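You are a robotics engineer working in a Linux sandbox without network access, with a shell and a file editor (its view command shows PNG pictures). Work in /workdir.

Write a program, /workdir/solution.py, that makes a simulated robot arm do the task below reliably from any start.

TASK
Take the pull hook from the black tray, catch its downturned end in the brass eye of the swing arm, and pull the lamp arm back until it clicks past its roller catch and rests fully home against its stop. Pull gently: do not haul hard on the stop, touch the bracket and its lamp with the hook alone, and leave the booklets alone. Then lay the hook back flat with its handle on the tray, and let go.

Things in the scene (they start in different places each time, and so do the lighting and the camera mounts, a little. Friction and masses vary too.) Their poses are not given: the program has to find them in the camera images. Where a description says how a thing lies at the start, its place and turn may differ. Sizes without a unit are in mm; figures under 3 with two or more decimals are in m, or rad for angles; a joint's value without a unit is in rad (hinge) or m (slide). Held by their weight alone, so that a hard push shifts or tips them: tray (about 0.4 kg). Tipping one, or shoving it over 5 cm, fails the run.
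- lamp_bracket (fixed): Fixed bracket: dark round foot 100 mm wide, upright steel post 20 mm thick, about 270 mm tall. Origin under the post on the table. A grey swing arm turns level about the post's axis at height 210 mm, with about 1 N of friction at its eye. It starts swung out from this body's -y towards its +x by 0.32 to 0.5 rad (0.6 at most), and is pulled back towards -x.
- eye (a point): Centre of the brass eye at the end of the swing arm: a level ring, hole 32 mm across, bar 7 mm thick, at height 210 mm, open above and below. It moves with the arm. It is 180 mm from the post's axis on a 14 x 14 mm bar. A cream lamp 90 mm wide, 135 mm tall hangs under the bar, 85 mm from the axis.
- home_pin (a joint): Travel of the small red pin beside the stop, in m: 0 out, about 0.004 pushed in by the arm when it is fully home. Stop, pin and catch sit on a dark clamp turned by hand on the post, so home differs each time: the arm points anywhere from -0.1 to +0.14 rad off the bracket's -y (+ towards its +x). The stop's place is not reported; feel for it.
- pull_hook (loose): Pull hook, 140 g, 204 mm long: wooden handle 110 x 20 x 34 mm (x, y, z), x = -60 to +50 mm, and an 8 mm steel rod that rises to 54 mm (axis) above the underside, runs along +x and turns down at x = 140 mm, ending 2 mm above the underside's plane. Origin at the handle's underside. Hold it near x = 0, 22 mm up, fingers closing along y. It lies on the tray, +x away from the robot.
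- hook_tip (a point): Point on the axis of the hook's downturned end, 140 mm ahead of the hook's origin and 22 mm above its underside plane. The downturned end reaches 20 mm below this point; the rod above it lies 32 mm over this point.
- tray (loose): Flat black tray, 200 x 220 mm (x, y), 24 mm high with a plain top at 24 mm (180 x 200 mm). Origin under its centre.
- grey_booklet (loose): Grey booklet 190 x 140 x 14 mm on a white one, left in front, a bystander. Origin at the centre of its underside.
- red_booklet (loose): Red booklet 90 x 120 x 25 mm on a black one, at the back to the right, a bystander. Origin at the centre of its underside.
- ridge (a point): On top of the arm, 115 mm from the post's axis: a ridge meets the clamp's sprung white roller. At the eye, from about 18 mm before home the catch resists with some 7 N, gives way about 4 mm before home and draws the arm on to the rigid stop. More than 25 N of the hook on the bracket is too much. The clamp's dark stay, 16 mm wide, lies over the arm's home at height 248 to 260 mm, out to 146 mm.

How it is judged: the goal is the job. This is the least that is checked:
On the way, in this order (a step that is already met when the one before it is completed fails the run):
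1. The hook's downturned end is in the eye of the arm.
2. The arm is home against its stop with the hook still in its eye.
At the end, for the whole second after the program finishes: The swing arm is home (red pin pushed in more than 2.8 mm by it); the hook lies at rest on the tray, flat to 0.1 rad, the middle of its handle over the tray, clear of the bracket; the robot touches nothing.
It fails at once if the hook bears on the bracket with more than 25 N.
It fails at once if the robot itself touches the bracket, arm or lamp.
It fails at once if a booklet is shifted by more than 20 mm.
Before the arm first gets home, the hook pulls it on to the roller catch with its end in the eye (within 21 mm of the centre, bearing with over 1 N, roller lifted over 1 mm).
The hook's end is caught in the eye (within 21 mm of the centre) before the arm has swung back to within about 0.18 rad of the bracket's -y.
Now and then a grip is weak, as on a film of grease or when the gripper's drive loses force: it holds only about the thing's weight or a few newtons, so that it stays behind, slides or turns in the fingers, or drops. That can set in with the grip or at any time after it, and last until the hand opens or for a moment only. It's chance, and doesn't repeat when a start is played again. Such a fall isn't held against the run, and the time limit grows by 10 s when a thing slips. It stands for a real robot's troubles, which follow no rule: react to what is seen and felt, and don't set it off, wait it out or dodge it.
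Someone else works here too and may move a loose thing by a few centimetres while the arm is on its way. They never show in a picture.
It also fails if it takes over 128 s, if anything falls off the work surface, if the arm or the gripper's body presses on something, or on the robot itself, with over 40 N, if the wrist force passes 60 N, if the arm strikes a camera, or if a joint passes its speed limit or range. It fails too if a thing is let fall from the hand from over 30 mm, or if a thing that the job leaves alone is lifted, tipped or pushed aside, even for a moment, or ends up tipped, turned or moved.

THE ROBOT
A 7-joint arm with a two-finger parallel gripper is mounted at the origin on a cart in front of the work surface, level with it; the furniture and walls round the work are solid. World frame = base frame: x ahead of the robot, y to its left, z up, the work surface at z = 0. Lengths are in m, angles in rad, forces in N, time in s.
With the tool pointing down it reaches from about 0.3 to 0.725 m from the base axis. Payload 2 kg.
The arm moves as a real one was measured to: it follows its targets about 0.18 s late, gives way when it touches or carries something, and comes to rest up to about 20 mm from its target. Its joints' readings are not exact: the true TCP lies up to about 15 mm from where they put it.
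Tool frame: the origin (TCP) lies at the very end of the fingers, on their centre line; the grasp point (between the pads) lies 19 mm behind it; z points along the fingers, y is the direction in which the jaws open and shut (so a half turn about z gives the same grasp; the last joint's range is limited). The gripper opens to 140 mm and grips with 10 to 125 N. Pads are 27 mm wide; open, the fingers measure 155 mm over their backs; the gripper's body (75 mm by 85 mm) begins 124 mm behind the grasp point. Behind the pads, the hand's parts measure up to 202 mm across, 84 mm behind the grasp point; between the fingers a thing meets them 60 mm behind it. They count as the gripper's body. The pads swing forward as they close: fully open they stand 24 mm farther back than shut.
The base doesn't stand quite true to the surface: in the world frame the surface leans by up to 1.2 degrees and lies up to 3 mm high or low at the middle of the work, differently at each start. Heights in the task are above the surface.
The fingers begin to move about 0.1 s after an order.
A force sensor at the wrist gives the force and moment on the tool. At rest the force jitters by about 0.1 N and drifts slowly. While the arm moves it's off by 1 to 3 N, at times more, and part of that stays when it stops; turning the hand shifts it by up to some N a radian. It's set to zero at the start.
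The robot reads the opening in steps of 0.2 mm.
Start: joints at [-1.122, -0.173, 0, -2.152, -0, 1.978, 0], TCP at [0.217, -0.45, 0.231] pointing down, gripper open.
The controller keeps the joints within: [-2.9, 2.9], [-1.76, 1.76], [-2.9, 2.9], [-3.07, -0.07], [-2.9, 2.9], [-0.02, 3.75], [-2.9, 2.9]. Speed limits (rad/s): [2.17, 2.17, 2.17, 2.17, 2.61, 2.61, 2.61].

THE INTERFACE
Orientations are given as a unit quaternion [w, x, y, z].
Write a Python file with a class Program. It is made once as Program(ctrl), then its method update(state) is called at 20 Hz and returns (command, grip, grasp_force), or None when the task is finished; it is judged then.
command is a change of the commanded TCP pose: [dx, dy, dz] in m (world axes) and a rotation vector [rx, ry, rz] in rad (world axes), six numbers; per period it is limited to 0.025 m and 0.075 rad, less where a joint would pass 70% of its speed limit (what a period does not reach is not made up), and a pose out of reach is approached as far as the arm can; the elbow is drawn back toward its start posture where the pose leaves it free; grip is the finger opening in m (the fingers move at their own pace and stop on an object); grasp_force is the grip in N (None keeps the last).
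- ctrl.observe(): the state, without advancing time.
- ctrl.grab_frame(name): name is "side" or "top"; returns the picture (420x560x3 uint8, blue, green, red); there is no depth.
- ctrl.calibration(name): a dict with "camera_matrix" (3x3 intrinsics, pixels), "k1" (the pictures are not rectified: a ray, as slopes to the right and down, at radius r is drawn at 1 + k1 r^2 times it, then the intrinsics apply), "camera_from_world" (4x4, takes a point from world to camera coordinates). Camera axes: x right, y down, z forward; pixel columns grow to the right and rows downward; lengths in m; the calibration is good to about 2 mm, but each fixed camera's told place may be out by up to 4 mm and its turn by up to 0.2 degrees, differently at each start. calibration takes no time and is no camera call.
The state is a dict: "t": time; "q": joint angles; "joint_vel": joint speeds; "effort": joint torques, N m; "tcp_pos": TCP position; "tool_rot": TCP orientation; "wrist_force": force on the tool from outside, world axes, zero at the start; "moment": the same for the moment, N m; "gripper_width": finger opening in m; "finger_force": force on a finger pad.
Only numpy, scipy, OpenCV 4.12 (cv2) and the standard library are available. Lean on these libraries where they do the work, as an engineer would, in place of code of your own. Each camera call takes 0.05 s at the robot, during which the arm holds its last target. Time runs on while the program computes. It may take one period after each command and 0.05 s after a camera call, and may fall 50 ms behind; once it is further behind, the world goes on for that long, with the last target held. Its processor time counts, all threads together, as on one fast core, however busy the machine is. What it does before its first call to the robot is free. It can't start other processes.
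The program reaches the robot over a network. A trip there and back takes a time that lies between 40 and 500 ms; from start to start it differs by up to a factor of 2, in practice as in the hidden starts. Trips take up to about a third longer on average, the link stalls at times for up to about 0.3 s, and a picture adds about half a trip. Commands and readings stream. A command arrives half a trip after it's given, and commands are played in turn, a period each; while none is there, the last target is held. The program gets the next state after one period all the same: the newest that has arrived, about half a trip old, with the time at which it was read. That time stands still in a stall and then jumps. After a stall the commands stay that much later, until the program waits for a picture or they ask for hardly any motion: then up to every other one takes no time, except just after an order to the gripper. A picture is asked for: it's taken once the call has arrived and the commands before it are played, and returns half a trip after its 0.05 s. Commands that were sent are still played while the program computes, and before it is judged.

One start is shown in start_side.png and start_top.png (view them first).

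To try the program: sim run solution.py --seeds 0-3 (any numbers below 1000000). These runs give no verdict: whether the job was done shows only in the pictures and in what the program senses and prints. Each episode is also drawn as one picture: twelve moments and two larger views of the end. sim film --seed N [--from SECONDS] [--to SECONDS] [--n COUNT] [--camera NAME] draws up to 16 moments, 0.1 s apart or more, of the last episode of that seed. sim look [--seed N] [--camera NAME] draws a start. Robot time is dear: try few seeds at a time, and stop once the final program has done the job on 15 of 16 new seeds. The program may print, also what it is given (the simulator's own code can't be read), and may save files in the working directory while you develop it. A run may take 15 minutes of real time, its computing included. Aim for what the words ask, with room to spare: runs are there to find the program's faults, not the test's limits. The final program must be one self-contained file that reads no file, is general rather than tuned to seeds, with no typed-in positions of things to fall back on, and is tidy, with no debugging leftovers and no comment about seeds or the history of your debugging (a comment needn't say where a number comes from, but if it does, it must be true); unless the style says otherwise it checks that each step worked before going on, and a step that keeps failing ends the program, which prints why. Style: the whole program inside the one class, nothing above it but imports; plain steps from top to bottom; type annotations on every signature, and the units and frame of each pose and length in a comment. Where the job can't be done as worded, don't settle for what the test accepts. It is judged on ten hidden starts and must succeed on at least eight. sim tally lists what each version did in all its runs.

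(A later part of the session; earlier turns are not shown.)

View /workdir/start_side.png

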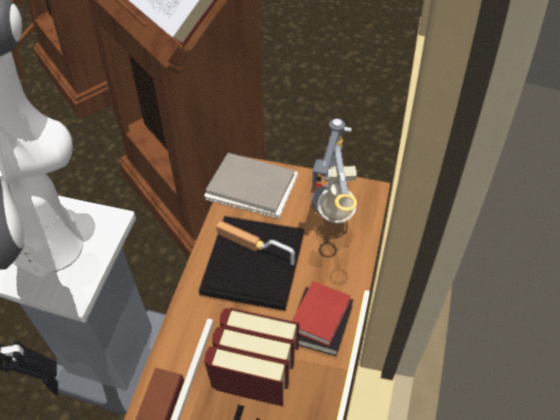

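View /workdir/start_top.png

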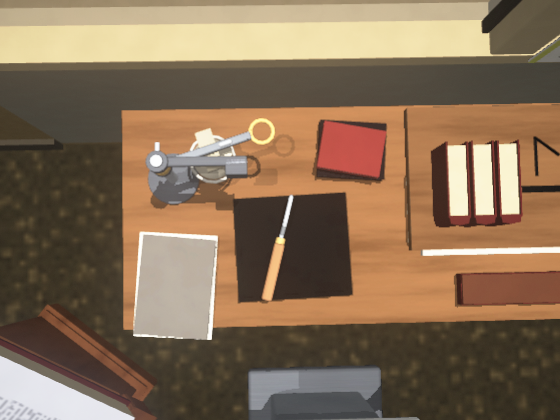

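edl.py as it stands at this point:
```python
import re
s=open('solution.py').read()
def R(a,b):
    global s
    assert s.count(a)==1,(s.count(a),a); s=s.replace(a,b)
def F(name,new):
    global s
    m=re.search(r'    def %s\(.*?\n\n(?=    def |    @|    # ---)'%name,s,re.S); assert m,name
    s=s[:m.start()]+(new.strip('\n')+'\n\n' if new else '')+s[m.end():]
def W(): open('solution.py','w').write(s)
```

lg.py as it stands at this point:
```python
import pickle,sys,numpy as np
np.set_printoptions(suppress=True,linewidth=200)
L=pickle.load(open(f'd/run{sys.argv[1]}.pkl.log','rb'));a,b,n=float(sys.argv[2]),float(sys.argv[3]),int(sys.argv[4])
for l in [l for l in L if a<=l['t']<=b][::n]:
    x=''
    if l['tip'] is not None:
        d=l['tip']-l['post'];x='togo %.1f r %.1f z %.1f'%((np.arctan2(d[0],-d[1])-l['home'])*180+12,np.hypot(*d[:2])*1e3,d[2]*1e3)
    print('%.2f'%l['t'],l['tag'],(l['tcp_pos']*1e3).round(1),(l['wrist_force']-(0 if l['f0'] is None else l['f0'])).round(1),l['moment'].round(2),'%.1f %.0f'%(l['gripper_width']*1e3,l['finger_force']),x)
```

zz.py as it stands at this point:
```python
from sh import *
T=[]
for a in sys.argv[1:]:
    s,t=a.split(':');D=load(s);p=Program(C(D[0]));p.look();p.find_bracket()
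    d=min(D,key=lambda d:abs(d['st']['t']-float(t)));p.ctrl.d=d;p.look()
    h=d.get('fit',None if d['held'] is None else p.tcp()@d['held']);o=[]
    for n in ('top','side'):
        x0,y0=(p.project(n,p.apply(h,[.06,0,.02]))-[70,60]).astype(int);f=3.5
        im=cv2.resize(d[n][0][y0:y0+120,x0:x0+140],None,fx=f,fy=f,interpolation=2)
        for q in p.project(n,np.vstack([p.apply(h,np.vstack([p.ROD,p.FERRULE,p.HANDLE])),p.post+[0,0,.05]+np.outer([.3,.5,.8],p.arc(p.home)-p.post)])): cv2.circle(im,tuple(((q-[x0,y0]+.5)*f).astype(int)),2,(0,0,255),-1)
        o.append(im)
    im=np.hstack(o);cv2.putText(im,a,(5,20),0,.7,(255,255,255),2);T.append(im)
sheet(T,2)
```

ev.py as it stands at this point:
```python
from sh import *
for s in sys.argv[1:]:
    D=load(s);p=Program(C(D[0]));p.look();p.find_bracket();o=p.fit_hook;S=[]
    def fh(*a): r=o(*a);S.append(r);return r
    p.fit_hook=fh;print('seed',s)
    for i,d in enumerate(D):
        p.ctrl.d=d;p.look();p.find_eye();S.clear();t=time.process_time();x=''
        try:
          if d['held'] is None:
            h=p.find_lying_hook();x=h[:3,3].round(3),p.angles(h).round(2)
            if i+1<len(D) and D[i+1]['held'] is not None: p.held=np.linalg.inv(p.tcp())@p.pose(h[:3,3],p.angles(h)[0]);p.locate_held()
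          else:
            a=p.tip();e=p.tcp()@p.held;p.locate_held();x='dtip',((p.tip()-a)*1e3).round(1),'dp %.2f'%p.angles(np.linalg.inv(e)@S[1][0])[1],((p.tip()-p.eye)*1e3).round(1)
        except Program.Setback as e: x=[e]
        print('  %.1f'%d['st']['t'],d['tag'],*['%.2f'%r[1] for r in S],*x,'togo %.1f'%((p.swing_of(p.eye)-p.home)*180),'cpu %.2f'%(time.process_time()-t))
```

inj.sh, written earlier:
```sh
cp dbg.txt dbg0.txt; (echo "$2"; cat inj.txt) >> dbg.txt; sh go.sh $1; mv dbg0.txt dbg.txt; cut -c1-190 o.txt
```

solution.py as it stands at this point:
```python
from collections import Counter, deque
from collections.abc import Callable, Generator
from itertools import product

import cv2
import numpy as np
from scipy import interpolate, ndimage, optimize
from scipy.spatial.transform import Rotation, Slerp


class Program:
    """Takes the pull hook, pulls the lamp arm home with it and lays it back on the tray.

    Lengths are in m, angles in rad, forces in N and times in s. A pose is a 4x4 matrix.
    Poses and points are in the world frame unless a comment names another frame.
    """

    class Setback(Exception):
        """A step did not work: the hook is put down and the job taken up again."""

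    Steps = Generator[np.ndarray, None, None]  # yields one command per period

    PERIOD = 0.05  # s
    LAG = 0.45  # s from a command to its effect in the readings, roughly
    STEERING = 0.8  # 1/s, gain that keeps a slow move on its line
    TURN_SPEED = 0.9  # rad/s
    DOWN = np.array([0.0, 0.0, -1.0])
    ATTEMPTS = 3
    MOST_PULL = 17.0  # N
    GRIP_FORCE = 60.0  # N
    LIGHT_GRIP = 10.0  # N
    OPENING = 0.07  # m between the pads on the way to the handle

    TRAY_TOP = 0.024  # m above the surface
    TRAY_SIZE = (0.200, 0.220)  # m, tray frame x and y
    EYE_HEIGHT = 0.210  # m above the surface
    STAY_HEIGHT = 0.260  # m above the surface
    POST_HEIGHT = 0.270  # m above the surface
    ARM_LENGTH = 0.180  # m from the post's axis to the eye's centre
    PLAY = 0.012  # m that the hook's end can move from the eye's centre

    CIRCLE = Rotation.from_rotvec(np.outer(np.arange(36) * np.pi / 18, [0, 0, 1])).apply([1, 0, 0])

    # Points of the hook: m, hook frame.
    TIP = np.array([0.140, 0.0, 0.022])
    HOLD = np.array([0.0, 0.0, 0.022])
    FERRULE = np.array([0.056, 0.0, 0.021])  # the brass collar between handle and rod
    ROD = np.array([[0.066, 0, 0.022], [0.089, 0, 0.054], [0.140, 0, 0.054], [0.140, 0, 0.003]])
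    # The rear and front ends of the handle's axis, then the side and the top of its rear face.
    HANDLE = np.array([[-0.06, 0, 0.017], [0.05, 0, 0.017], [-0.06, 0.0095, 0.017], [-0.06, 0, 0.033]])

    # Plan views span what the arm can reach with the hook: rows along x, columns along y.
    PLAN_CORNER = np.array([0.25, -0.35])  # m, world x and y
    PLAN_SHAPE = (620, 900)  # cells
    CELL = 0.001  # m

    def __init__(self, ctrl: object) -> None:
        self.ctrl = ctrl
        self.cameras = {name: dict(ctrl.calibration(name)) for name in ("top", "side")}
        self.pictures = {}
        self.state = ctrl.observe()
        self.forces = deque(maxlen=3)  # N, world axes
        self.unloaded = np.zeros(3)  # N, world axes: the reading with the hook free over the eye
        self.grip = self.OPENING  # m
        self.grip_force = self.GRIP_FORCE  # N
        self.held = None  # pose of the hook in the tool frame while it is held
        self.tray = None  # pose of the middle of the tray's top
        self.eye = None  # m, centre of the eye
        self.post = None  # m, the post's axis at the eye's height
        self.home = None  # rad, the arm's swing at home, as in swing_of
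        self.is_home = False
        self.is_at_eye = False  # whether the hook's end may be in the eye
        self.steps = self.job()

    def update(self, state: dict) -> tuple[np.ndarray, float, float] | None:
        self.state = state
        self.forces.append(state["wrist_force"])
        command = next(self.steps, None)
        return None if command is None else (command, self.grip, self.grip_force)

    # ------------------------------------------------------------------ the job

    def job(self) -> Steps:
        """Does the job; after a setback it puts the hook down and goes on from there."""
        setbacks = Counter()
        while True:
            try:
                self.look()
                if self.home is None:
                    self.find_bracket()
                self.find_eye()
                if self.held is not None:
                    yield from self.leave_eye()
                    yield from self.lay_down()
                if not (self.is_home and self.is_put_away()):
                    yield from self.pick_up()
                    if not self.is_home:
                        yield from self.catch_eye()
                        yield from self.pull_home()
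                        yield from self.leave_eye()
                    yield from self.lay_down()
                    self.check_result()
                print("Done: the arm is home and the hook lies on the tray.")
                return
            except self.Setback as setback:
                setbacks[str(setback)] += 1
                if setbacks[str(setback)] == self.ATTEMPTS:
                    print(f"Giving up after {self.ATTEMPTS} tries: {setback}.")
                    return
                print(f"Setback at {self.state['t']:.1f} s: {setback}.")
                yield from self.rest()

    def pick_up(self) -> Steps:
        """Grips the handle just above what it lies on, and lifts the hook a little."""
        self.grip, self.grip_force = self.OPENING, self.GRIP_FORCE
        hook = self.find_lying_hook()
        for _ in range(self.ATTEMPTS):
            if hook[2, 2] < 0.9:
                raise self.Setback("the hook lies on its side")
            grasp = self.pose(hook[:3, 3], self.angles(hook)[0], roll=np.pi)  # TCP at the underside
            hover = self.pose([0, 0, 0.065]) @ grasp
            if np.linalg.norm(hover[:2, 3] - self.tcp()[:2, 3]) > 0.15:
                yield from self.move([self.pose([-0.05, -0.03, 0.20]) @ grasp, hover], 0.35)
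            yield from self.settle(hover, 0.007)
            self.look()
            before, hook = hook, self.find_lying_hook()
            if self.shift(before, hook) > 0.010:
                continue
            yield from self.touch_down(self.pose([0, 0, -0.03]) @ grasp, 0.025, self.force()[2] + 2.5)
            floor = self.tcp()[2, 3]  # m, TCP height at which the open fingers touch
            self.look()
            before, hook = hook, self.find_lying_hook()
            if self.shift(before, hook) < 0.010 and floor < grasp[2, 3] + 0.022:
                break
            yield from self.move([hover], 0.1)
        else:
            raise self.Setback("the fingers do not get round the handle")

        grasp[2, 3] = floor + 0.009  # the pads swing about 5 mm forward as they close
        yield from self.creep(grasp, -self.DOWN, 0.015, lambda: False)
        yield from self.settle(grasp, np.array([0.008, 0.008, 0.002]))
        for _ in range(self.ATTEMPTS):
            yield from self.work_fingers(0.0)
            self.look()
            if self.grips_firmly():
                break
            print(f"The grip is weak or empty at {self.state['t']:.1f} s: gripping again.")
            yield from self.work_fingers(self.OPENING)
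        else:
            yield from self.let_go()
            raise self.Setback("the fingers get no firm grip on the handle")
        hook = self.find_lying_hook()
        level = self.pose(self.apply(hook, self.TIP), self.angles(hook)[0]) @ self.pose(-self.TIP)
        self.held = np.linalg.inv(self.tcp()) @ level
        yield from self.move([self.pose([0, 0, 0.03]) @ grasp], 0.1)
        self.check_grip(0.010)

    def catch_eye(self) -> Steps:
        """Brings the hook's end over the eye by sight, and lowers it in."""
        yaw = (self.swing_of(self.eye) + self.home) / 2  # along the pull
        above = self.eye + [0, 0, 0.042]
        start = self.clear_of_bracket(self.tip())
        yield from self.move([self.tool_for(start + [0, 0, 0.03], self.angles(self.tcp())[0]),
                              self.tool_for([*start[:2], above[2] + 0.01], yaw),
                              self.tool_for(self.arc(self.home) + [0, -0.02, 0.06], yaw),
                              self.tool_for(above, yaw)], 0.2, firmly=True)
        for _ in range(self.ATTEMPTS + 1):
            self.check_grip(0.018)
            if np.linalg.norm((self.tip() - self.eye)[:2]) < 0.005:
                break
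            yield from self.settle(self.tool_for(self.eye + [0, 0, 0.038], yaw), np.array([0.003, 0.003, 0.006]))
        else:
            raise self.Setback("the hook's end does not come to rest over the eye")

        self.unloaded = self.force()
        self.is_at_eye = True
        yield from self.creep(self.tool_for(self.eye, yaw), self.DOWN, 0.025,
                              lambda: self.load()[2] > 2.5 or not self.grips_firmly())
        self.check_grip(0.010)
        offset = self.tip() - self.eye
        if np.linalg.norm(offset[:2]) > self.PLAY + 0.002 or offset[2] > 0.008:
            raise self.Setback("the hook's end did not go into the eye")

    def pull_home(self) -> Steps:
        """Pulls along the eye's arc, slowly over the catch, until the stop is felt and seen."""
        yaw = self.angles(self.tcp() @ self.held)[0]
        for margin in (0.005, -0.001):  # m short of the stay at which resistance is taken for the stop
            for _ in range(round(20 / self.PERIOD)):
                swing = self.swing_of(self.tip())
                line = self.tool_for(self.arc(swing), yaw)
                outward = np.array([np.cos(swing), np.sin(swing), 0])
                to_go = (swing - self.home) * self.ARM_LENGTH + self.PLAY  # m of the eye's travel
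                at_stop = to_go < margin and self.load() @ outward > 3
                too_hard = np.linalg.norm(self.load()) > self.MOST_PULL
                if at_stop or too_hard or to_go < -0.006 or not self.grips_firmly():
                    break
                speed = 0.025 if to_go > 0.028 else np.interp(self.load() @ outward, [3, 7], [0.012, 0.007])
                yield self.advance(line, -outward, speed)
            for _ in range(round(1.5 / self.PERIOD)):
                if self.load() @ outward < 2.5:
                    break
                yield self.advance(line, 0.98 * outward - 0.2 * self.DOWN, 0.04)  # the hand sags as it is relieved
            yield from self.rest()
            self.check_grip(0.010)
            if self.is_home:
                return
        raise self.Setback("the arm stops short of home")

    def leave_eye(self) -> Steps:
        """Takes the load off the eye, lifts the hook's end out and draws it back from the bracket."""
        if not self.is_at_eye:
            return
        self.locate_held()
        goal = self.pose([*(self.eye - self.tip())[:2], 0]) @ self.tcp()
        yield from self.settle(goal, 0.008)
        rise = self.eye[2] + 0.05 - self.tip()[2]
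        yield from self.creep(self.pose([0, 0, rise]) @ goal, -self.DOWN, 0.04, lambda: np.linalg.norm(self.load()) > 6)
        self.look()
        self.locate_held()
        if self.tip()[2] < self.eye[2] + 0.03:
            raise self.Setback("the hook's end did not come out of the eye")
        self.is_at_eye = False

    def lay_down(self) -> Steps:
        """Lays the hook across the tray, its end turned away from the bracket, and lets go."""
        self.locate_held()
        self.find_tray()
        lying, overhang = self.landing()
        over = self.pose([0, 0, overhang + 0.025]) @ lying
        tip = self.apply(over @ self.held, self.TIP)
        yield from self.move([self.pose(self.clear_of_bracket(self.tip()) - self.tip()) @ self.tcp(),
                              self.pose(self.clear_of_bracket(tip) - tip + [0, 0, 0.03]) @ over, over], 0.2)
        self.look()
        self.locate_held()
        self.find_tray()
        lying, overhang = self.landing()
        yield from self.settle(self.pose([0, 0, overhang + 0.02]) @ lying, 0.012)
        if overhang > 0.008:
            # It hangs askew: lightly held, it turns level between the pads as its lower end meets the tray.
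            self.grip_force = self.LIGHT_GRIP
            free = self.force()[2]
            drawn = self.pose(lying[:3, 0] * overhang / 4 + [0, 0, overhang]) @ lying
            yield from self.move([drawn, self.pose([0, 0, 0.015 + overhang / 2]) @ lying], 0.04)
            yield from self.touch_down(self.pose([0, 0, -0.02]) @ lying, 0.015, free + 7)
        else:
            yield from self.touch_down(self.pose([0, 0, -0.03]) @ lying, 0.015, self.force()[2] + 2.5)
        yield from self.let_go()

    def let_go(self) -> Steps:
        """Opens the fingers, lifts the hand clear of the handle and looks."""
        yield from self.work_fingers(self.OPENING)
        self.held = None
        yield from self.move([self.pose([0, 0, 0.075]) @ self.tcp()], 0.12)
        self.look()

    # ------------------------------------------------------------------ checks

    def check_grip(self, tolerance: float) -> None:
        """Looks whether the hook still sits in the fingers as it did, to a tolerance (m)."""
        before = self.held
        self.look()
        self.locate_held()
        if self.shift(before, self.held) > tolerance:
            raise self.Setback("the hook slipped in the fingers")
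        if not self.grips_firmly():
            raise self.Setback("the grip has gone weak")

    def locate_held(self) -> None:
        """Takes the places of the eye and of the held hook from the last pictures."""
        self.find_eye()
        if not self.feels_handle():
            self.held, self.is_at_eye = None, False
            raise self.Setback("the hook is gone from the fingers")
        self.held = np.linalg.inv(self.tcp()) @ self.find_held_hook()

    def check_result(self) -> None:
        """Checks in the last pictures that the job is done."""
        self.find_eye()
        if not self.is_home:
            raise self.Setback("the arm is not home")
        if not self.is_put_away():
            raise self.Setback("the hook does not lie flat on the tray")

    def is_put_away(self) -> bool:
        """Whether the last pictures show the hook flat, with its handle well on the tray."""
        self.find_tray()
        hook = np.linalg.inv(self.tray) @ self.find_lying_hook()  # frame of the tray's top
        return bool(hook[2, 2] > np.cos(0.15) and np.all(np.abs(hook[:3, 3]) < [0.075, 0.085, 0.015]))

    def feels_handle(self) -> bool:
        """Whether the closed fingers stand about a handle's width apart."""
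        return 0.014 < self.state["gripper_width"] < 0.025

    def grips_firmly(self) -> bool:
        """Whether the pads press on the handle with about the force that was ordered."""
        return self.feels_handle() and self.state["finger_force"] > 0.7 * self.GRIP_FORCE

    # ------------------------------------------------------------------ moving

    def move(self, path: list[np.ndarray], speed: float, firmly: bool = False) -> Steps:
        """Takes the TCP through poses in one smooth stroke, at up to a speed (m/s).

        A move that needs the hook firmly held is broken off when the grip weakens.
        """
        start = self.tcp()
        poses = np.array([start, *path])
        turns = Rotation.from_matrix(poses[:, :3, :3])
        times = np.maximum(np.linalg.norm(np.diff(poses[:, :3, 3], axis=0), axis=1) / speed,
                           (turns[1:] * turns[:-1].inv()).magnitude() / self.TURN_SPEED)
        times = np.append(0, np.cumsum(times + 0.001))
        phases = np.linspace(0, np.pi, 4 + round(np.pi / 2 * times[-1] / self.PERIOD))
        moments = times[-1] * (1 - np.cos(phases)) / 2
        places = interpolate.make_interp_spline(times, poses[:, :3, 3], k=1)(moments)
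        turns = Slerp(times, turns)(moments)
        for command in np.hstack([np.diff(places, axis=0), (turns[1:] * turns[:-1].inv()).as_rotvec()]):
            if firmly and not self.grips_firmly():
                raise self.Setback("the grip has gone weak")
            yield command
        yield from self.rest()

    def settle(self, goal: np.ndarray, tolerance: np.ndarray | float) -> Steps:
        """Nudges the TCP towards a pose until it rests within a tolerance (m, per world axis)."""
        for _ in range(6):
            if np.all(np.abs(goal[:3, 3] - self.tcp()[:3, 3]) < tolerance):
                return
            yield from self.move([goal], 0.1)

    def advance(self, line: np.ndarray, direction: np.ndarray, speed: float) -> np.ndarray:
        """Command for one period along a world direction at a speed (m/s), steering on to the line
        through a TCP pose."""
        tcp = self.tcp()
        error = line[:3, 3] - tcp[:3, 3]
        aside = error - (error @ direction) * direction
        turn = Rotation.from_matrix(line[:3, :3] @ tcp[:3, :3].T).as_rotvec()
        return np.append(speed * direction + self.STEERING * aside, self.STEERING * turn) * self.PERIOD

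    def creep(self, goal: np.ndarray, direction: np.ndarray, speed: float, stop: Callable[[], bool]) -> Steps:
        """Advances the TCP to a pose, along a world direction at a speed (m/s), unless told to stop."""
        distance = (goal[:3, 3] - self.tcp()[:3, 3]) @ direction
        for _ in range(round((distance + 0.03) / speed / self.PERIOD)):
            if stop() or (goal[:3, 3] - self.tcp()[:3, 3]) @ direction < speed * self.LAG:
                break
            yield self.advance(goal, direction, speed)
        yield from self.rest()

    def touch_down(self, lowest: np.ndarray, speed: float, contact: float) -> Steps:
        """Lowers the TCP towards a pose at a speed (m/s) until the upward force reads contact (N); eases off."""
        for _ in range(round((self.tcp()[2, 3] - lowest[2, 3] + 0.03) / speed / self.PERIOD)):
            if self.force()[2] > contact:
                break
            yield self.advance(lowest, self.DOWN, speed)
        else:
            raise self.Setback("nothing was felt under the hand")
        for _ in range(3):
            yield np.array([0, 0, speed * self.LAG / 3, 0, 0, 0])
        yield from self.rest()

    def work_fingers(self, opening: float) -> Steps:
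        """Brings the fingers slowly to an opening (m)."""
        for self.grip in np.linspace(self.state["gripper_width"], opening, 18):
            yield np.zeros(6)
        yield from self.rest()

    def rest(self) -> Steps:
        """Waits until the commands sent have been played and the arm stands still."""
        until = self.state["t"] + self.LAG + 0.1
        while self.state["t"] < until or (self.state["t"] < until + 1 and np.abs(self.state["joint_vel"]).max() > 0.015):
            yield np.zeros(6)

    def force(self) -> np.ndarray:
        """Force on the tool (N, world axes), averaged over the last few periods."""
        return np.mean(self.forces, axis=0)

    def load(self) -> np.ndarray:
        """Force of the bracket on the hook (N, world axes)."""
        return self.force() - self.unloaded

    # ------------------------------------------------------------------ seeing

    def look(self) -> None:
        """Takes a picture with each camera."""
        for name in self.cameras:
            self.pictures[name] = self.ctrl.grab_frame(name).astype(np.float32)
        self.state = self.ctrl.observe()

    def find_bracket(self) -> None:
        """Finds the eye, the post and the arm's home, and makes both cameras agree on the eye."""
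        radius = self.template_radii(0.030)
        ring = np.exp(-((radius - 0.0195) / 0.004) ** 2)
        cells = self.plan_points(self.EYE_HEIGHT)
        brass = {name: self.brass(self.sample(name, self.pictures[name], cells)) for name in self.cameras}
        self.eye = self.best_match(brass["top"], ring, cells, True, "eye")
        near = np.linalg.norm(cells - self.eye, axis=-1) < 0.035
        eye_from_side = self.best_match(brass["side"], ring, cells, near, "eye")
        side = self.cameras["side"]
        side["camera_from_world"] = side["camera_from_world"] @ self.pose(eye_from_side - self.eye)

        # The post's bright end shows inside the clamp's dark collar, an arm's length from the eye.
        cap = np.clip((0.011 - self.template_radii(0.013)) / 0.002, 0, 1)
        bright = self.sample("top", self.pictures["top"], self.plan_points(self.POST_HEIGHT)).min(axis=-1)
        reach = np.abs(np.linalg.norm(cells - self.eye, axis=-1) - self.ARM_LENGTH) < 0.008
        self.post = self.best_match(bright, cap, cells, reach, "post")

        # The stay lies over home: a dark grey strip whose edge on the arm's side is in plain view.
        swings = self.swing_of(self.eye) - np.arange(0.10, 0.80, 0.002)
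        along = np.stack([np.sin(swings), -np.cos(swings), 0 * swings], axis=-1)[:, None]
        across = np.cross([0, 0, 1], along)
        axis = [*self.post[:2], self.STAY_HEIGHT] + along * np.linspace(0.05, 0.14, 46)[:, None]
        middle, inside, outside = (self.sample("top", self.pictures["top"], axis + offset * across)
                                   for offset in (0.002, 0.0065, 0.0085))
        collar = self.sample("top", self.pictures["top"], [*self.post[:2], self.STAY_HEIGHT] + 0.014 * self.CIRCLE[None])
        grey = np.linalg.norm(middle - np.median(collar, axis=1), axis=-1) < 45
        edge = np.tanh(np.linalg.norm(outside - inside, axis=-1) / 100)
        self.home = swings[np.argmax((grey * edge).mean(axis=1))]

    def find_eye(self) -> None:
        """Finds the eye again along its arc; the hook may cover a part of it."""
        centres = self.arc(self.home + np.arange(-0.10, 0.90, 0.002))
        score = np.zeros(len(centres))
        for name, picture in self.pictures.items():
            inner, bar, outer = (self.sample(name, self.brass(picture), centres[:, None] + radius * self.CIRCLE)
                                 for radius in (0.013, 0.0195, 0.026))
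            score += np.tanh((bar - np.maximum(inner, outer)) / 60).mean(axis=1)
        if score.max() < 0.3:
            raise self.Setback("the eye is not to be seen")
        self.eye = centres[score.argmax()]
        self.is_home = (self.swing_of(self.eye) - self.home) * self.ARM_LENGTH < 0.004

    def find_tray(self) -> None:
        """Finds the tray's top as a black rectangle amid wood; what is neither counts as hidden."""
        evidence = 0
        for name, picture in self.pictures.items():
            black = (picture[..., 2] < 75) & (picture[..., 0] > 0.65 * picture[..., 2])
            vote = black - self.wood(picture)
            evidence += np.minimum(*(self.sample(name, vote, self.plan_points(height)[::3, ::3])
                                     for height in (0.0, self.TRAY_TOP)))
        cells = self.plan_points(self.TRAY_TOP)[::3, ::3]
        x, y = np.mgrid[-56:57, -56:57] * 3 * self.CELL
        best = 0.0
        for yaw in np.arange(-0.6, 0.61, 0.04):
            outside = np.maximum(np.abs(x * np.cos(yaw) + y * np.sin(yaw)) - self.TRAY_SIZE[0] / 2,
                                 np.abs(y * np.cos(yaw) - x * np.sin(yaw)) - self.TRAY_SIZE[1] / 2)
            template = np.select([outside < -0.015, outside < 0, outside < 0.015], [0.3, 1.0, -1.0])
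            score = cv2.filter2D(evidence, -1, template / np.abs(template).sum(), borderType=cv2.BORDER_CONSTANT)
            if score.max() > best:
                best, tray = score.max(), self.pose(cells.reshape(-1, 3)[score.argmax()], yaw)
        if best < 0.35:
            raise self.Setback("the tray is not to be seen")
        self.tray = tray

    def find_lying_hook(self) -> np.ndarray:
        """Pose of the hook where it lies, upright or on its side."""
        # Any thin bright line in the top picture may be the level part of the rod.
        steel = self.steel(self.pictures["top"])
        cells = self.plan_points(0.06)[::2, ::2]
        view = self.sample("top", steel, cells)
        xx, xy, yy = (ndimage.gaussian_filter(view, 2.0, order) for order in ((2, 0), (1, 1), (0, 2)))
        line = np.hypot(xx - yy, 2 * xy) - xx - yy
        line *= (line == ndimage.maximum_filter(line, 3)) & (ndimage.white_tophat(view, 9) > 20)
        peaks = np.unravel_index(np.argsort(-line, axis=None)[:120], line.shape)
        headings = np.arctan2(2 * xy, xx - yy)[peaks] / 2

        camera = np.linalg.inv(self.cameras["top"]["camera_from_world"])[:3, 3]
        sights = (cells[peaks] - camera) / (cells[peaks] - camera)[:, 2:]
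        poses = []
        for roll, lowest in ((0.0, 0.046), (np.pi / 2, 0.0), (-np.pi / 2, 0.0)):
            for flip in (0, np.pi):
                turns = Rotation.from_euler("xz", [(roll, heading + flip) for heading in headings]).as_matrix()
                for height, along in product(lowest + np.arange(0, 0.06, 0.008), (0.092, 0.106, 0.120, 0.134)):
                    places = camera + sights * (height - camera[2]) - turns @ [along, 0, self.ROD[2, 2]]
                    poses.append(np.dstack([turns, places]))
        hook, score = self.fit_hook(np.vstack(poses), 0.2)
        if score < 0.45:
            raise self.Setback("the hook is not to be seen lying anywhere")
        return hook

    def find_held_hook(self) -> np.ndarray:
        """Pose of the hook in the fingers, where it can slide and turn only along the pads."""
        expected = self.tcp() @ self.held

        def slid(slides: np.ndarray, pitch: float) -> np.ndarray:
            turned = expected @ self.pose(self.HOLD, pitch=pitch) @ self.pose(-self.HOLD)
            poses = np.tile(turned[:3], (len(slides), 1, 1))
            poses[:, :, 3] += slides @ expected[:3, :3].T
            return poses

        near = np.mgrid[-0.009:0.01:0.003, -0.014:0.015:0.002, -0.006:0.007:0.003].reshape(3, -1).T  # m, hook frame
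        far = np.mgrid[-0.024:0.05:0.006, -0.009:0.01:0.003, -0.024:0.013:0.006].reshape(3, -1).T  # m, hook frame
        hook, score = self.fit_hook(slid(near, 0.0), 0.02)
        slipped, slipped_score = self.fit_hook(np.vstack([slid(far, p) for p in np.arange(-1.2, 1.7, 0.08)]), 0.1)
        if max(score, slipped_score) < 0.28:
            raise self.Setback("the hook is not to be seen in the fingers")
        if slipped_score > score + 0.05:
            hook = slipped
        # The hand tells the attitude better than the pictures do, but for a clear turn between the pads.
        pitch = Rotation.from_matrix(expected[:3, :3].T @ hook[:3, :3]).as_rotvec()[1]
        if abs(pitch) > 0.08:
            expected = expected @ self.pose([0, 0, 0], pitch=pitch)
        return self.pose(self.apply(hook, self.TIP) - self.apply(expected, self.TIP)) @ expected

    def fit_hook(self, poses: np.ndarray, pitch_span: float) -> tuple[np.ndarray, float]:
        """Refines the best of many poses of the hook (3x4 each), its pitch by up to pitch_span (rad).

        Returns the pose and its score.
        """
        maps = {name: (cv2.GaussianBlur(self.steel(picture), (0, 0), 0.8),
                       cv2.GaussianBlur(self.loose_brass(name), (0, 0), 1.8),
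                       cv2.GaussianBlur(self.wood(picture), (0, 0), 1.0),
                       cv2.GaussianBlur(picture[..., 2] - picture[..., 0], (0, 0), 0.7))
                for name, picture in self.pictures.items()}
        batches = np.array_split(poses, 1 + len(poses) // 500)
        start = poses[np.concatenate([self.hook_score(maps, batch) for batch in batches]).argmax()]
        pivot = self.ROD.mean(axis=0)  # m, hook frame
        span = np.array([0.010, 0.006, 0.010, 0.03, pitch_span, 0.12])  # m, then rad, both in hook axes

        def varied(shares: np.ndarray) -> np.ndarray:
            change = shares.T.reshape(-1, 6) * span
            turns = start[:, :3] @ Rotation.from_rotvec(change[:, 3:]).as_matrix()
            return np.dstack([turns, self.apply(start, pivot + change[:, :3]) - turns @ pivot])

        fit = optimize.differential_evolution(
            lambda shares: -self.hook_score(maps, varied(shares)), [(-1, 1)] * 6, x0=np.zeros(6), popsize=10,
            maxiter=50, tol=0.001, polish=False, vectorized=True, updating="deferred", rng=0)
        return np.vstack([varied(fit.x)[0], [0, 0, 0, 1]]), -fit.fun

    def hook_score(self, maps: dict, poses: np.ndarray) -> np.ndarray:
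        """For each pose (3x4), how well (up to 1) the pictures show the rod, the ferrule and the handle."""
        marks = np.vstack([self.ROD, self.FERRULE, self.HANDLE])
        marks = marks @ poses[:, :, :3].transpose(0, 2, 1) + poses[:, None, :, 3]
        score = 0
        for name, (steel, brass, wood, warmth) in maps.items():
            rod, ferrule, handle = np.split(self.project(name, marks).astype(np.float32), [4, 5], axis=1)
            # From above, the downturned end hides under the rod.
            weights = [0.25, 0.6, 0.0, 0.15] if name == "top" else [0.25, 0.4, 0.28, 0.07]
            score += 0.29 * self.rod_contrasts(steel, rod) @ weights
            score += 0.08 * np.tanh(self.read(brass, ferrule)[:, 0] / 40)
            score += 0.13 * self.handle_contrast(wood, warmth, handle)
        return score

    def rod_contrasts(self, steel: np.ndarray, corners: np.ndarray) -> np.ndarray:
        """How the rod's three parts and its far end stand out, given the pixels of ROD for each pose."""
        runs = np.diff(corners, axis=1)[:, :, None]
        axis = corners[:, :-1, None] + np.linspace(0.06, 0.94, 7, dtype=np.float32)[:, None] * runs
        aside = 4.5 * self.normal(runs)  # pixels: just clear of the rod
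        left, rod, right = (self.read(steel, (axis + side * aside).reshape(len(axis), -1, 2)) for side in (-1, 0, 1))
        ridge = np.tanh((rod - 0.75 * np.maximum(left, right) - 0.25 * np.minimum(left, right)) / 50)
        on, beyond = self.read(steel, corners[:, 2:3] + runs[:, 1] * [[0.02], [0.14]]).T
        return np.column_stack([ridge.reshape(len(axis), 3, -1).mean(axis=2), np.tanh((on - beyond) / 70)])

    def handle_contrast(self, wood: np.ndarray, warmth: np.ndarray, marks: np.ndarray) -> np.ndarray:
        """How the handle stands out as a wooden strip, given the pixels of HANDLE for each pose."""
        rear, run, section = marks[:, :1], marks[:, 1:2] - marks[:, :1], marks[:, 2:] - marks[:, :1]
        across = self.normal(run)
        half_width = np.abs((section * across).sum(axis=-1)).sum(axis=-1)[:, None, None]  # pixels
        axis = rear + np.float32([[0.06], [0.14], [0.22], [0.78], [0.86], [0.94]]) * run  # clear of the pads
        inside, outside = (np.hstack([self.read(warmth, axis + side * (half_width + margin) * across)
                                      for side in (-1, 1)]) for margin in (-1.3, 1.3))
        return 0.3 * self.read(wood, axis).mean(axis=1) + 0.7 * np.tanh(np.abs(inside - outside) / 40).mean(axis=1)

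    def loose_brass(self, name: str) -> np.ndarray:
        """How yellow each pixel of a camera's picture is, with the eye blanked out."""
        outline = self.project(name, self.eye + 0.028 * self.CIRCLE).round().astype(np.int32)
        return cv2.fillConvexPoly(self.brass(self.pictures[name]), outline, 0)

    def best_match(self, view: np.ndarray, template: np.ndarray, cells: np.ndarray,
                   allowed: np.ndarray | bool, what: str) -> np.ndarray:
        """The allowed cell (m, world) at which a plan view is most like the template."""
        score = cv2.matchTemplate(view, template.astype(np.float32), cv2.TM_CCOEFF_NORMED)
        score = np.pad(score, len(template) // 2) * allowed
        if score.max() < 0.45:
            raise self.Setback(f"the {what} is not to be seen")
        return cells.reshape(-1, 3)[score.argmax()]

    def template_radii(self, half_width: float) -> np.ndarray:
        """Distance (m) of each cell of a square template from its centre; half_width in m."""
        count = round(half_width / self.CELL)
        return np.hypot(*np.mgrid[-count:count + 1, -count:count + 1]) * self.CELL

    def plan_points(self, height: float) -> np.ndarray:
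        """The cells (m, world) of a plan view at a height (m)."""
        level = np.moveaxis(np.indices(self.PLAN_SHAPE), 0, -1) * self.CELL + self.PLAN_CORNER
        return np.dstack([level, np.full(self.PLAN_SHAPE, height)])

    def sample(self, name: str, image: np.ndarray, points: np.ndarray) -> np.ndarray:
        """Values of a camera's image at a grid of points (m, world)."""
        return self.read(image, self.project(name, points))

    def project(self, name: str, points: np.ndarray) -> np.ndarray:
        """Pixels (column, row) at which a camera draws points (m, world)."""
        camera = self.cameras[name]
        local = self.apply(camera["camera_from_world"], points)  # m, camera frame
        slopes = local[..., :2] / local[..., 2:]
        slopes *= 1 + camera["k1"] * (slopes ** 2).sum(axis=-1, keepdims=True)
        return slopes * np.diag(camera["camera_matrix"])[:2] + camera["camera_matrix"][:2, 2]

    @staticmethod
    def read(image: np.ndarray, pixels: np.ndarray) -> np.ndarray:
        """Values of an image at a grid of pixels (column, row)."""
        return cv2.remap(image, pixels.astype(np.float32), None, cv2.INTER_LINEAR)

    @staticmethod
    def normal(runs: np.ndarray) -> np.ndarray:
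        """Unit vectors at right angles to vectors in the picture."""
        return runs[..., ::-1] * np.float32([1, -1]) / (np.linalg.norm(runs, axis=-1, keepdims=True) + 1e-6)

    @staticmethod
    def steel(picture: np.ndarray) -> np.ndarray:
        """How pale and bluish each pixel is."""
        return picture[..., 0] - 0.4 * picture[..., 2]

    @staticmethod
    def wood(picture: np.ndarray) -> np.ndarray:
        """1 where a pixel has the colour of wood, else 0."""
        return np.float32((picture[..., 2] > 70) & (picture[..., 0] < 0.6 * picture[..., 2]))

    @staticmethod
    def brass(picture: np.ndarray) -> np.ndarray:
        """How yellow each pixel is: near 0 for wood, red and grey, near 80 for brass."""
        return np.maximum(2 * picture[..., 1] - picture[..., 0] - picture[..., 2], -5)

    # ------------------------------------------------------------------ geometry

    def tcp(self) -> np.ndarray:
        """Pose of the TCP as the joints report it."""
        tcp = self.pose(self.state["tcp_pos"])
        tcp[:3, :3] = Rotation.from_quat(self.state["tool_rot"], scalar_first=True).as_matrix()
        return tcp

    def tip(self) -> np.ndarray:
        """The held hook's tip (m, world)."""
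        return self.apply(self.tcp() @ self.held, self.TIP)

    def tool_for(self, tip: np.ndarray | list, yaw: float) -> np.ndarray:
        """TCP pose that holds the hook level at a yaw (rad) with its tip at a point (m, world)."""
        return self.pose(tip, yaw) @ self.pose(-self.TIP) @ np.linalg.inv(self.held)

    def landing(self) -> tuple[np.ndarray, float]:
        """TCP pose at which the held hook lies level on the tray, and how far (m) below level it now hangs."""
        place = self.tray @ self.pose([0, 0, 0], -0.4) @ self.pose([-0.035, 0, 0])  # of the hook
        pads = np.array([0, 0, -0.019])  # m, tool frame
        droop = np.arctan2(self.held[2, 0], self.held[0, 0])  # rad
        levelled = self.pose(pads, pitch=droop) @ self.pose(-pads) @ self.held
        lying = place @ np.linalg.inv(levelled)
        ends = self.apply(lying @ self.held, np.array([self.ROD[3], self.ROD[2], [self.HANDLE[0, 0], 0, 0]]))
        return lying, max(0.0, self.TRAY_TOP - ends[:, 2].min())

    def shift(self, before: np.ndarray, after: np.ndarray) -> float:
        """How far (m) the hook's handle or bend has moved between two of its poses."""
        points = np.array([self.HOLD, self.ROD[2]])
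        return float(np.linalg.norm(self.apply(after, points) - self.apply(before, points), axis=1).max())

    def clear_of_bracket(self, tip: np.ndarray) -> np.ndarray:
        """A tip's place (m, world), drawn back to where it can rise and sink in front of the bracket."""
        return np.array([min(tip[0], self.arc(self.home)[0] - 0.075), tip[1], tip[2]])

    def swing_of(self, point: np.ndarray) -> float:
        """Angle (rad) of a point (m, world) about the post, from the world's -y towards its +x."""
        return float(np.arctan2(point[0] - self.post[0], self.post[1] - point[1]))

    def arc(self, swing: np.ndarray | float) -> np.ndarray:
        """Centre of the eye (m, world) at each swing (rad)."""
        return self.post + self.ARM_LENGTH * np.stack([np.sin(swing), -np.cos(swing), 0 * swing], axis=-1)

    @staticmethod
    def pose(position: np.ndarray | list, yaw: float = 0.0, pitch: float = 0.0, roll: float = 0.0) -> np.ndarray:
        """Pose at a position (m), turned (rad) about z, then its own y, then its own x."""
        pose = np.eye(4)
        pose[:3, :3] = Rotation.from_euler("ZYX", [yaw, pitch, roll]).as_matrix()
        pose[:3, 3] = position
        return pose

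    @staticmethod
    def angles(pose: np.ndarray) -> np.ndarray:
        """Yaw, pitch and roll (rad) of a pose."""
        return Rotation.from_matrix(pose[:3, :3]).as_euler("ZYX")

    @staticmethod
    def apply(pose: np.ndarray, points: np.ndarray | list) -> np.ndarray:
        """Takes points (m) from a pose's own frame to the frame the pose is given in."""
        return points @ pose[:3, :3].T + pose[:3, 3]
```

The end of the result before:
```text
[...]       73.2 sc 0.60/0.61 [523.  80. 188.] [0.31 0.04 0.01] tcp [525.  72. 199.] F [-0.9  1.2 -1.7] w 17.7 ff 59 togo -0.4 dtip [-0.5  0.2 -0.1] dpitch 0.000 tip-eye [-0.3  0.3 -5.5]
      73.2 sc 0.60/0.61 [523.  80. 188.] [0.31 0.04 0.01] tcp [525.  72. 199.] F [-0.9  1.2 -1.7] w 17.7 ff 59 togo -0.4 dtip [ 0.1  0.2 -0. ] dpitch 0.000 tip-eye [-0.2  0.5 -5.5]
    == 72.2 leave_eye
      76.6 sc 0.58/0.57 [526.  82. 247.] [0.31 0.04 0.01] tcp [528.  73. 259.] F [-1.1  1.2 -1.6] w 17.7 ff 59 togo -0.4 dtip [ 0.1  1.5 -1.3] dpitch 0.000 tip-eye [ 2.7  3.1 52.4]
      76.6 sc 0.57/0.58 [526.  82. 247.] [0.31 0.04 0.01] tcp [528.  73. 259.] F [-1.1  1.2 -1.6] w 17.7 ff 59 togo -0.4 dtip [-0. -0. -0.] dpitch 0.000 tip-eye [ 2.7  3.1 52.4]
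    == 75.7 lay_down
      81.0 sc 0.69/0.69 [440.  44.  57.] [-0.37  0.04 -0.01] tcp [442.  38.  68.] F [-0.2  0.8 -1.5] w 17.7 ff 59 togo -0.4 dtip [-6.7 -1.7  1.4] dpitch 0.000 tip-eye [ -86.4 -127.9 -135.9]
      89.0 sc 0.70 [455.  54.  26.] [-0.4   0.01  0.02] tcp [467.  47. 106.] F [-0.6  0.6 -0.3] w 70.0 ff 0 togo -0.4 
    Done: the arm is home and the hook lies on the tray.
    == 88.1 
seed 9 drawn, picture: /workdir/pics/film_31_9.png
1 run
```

```bash
cd /workdir; cat > ed.py <<'E'
from edl import *
R('''        command = next(self.steps, None)
''','''        if self.held is not None and self.grip_force == self.GRIP_FORCE and not self.grips_firmly():
            self.grip_force = self.HARD_GRIP
        command = next(self.steps, None)
''')
R("    LIGHT_GRIP = 10.0  # N\n","    HARD_GRIP = 110.0  # N, once the grip is felt to weaken\n    LIGHT_GRIP = 10.0  # N, lets the hook turn between the pads\n")
R("0.7 * self.GRIP_FORCE","0.7 * self.grip_force");R("return 0.014 <","return 0.012 <")
R('''        yield from self.work_fingers(self.OPENING)
        self.held = None
''','''        self.held = None
        yield from self.work_fingers(self.OPENING)
''')
W()
E
python3 ed.py; cp solution.py keep.py
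sed -i 's/grasp = self.pose(hook\[:3, 3\]/grasp = self.pose(hook[:3, 3]-.028*hook[:3,0]/' solution.py
sh inj.sh 10 "TAG,DELAY,DUR,WID='catch_eye',2.2,1.2,.01993"; cp keep.py solution.py
```

```text
seed 10: ran (58.66 s, 3.42 s of it while the program computed)
  peaks (forces smoothed over 0.04 s; joint_speed as a share of its limit): {'wrist_N': 11.96, 'joint_speed': 0.33}
  printed:
    FILE /workdir/d/r1921.pkl
      0.8 sc 0.91 [448.  57.  27.] [0.24 0.01 0.01] tcp [ 217. -450.  228.] F [ 0.  -0.  -0.1] w 140.1 ff 0 togo 86.0 
    == 0.0 pick_up
      6.9 sc 0.70 [449.  58.  24.] [ 0.23 -0.02 -0.  ] tcp [416.  50.  93.] F [ 0.5 -1.  -0.1] w 70.0 ff 0 togo 86.0 
      13.1 sc 0.66 [450.  58.  24.] [ 0.21 -0.02 -0.02] tcp [423.  50.  28.] F [-1.  -1.2  4.8] w 70.0 ff 2 togo 86.0 
      17.8 sc 0.67 [449.  63.  26.] [ 0.19  0.01 -0.  ] tcp [424.  50.  39.] F [ 0.5 -1.2 -0.6] w 17.7 ff 59 togo 86.0 
      20.1 sc 0.66/0.66 [443.  65.  39.] [0.19 0.02 0.  ] tcp [419.  50.  65.] F [ 0.5 -1.1 -1.5] w 17.3 ff 61 togo 86.0 dtip [ -1.2   2.7 -13. ] dpitch 0.000 tip-eye [-128.9   41.2 -151.9]
    Setback at 20.1 s: the hook slipped in the fingers.
    == 19.2 rest
      21.7 sc 0.66/0.66 [443.  64.  40.] [0.19 0.02 0.  ] tcp [419.  50.  65.] F [ 0.3 -1.2 -1.4] w 17.3 ff 61 togo 86.0 dtip [ 0.1 -1.4  1.4] dpitch 0.000 tip-eye [-128.7   39.8 -150.5]
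    == 20.7 lay_down
      25.2 sc 0.74/0.75 [427.  70.  51.] [-0.32  0.04 -0.02] tcp [404.  71.  77.] F [ 0.1 -0.5 -1.1] w 17.3 ff 61 togo 86.0 dtip [-3.4 -1.5 -0.7] dpitch 0.000 tip-eye [-148.6  -23.8 -142.2]
      34.9 sc 0.80 [446.  75.  26.] [-0.3   0.01  0.01] tcp [426.  77. 113.] F [ 0.2 -0.9  0.3] w 70.0 ff 0 togo 86.0 
    == 33.9 pick_up
      37.2 sc 0.80 [445.  74.  27.] [-0.29  0.02  0.02] tcp [415.  80.  96.] F [ 0.1 -0.7 -0.1] w 70.0 ff 0 togo 86.0 
      42.5 sc 0.78 [448.  75.  26.] [-0.31 -0.01  0.02] tcp [421.  83.  28.] F [-1.9 -1.1  6.6] w 70.0 ff 3 togo 86.0 
      47.2 sc 0.75 [447.  77.  27.] [-0.32  0.02  0.02] tcp [421.  83.  39.] F [ 0.1 -0.9 -1.1] w 17.7 ff 59 togo 86.0 
      49.5 sc 0.76/0.76 [446.  76.  52.] [-0.32  0.01 -0.01] tcp [419.  82.  66.] F [-0.  -0.8 -1.4] w 17.7 ff 59 togo 86.0 dtip [ 0.6 -0.4  0.7] dpitch 0.000 tip-eye [-130.9  -18.7 -137.8]
    == 48.5 catch_eye
    INJECT 50.775
    Setback at 51.2 s: the grip has gone weak.
    == 51.2 rest
    Setback at 53.8 s: the hook is not to be seen in the fingers.
    Setback at 55.4 s: the hook is not to be seen in the fingers.
    Giving up after 3 tries: the hook is not to be seen in the fingers.
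    == 55.9 
seed 10 drawn, picture: /workdir/pics/film_32_10.png
1 run
```

```bash
cd /workdir; python3 lg.py 10 17.5 19.5 2; python3 zz.py 10:20.1 10:53.8
```

View /workdir/pics/z.png

```text
18.01 pick_up/move [424.   50.1  38.5] [ 0.5 -1.1 -0.8] [-0.06  0.    0.05] 17.7 59 togo -44.7 r 141.1 z -162.8
18.09 pick_up/move [424.   50.1  38.5] [ 0.6 -1.2 -0.6] [-0.06 -0.    0.03] 17.7 59 togo -44.7 r 141.1 z -162.8
18.21 pick_up/move [424.   50.1  38.5] [ 0.7 -1.1 -0.5] [-0.05 -0.01  0.03] 17.7 59 togo -44.7 r 141.1 z -162.8
18.31 pick_up/move [424.   50.1  38.5] [ 0.6 -1.  -0.8] [-0.06 -0.    0.05] 17.7 59 togo -44.7 r 141.1 z -162.8
18.40 pick_up/move [424.   50.1  38.5] [ 0.6 -1.3 -0.7] [-0.05 -0.05  0.03] 17.7 59 togo -44.7 r 141.1 z -162.8
18.51 pick_up/move [423.4  50.1  38.7] [ 0.7 -1.3 -1.4] [-0.03 -0.02  0.02] 17.7 59 togo -45.4 r 141.3 z -162.9
18.61 pick_up/move/rest [421.1  50.   40.3] [ 0.3 -0.9 -2.2] [-0.04  0.06  0.03] 17.7 59 togo -47.9 r 142.4 z -162.6
18.71 pick_up/move/rest [419.5  49.9  44.6] [ 0.4 -0.6 -2. ] [-0.05  0.04  0.04] 17.7 59 togo -49.7 r 143.1 z -159.5
18.81 pick_up/move/rest [419.1  49.8  51.3] [ 0.5 -0.7 -2.1] [-0.05  0.02  0.04] 17.7 59 togo -50.1 r 143.2 z -153.5
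18.91 pick_up/move/rest [419.4  49.8  58.2] [ 0.5 -0.9 -1. ] [-0.03  0.01  0.04] 17.7 59 togo -49.8 r 143.1 z -146.6
19.01 pick_up/move/rest [419.8  49.8  63. ] [ 0.7 -1.2 -1.1] [-0.04 -0.    0.05] 17.7 59 togo -49.4 r 143.0 z -141.3
19.11 pick_up/move/rest [419.8  49.8  65.2] [ 0.2 -1.1 -1.1] [-0.03  0.02  0.04] 17.7 59 togo -49.4 r 142.9 z -138.9
```

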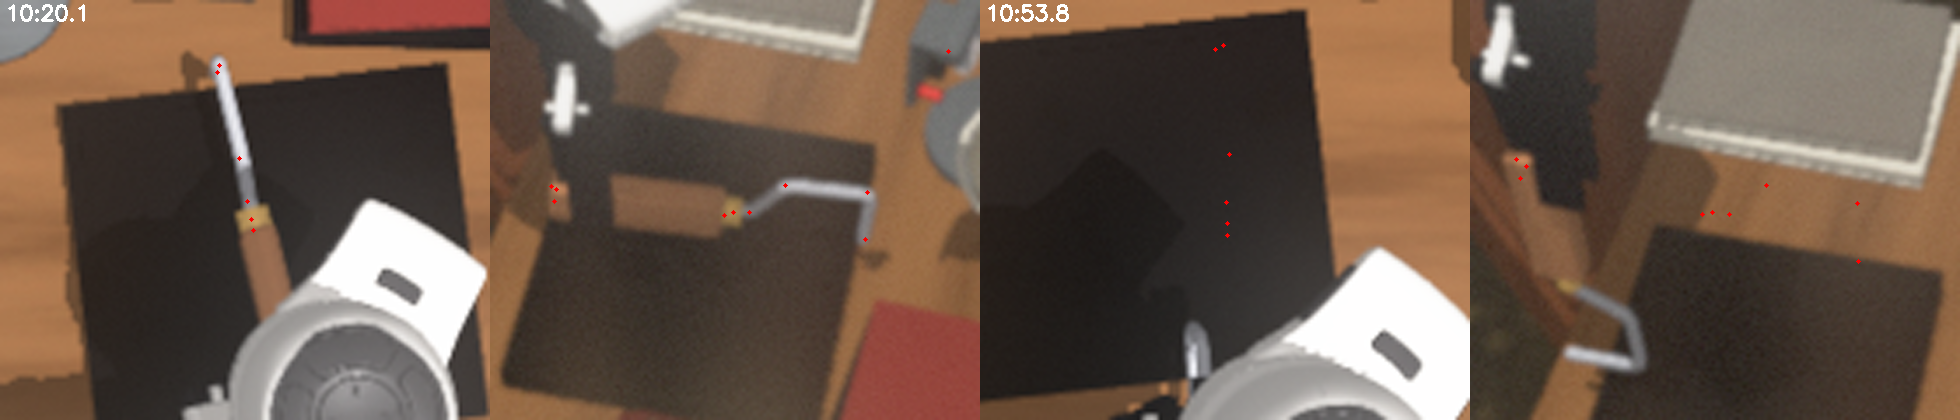

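```bash
cd /workdir; cat > ed.py <<'E'
from edl import *
R("turned = expected @ self.pose(self.HOLD, pitch=pitch) @ self.pose(-self.HOLD)","turned = self.tcp() @ self.held_turned(pitch)")
R("-0.024:0.013:0.006]","-0.024:0.019:0.006]")
R('''        pads = np.array([0, 0, -0.019])  # m, tool frame
''','')
R('''        levelled = self.pose(pads, pitch=droop) @ self.pose(-pads) @ self.held
        lying = place @ np.linalg.inv(levelled)
''','''        lying = place @ np.linalg.inv(self.held_turned(-droop))
''')
R('''    def landing(''','''    def held_turned(self, pitch: float) -> np.ndarray:
        """Pose of the hook in the tool frame, were its end to sink by a turn (rad) between the pads."""
        pads = np.array([0, 0, -0.019])  # m, tool frame
        return self.pose(pads, pitch=-pitch) @ self.pose(-pads) @ self.held

    def landing(''')
W()
E
python3 ed.py; cp solution.py keep.py; python3 ev.py 10 | tail -4
sed -i 's/grasp = self.pose(hook\[:3, 3\]/grasp = self.pose(hook[:3, 3]-(.028 if self.state["t"]<15 else 0)*hook[:3,0]/' solution.py
sh inj.sh 10 "TAG,DELAY,DUR,WID='catch_eye',2.2,1.2,.01993"; cp keep.py solution.py
```

```text
  49.5 pick_up 0.76 0.76 dtip [ 0.6  0.2 -0. ] dp 0.01 [-131.   -18.7 -138.3] togo 86.0 cpu 0.24
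  53.8 rest 0.04 0.39 dtip [-177.9    3.2 -186.5] dp 1.49 [-333.6  -18.7 -161.4] togo 86.0 cpu 0.35
  55.4 rest 0.39 0.39 dtip [0.6 0.5 1. ] dp -0.01 [-333.   -19.5 -160.4] togo 86.0 cpu 0.27
  56.9 rest 0.39 0.39 dtip [ 3.9 -0.7 -4.5] dp -0.03 [-329.2  -20.2 -164.8] togo 86.0 cpu 0.29
seed 10: ran (31.82 s, 2.62 s of it while the program computed)
  peaks (forces smoothed over 0.04 s; joint_speed as a share of its limit): {'wrist_N': 11.97, 'joint_speed': 0.31}
  printed:
    FILE /workdir/d/r2017.pkl
      0.8 sc 0.91 [448.  57.  27.] [0.24 0.01 0.01] tcp [ 217. -450.  228.] F [ 0.  -0.  -0.1] w 140.1 ff 0 togo 86.0 
    == 0.0 pick_up
      6.9 sc 0.70 [449.  58.  23.] [ 0.22 -0.02 -0.  ] tcp [416.  50.  93.] F [ 0.5 -1.1 -0.1] w 70.0 ff 0 togo 86.0 
      13.1 sc 0.66 [450.  58.  24.] [ 0.22 -0.02 -0.  ] tcp [423.  50.  28.] F [-1.1 -1.2  4.7] w 70.0 ff 2 togo 86.0 
      17.9 sc 0.68 [449.  63.  26.] [0.2  0.01 0.02] tcp [424.  50.  39.] F [ 0.6 -1.3 -0.6] w 17.7 ff 59 togo 86.0 
      20.3 sc 0.67/0.67 [444.  62.  51.] [0.2  0.02 0.  ] tcp [420.  50.  65.] F [ 0.3 -0.7 -1.2] w 17.7 ff 59 togo 86.0 dtip [-0.  -0.4 -0.6] dpitch 0.000 tip-eye [-127.5   38.9 -139.4]
    == 19.3 catch_eye
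    INJECT 21.5583
    Setback at 22.0 s: the grip has gone weak.
    == 22.0 rest
      23.7 sc 0.13/0.40 [342.  53. 188.] [ 0.09  1.38 -0.07] tcp [389.  52. 224.] F [ 0.3 -1.1 -1.2] w 20.0 ff 1 togo 86.0 dtip [-163.3  -26.7 -178.1] dpitch 1.388 tip-eye [-320.3    8.  -15
    == 22.7 lay_down
    Setback at 27.0 s: the hook is not to be seen in the fingers.
    == 26.0 rest
    Setback at 28.6 s: the hook is not to be seen in the fingers.
    Giving up after 3 tries: the hook is not to be seen in the fingers.
    == 29.1 
seed 10 drawn, picture: /workdir/pics/film_33_10.png
1 run
```

```bash
cd /workdir; python3 zz.py 10:23.7 10:27; python3 lg.py 10 23 27 8
```

View /workdir/pics/z.png

```text
24.18 lay_down/move [389.1  51.6 224.3] [ 0.5 -1.3 -1.5] [0.02 0.01 0.05] 20.0 1 togo -151.1 r 300.6 z -155.5
24.57 lay_down/move [389.1  51.6 224.3] [ 0.4 -0.9 -1.6] [0.   0.02 0.04] 20.0 1 togo -151.1 r 300.6 z -155.5
24.98 lay_down/move [387.3  56.8 227.7] [ 0.6 -1.  -1.2] [-0.    0.02  0.04] 15.9 107 togo -153.5 r 299.6 z -152.2
25.38 lay_down/move [389.5  73.9 245.2] [ 0.3 -0.6 -2. ] [ 0.1  -0.02  0.02] 15.9 108 togo -160.3 r 289.6 z -134.8
25.76 lay_down/move/rest [388.   78.1 233.6] [-0.5 -0.9 -1.4] [ 0.11 -0.09  0.03] 15.9 108 togo -163.6 r 293.7 z -146.4
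```

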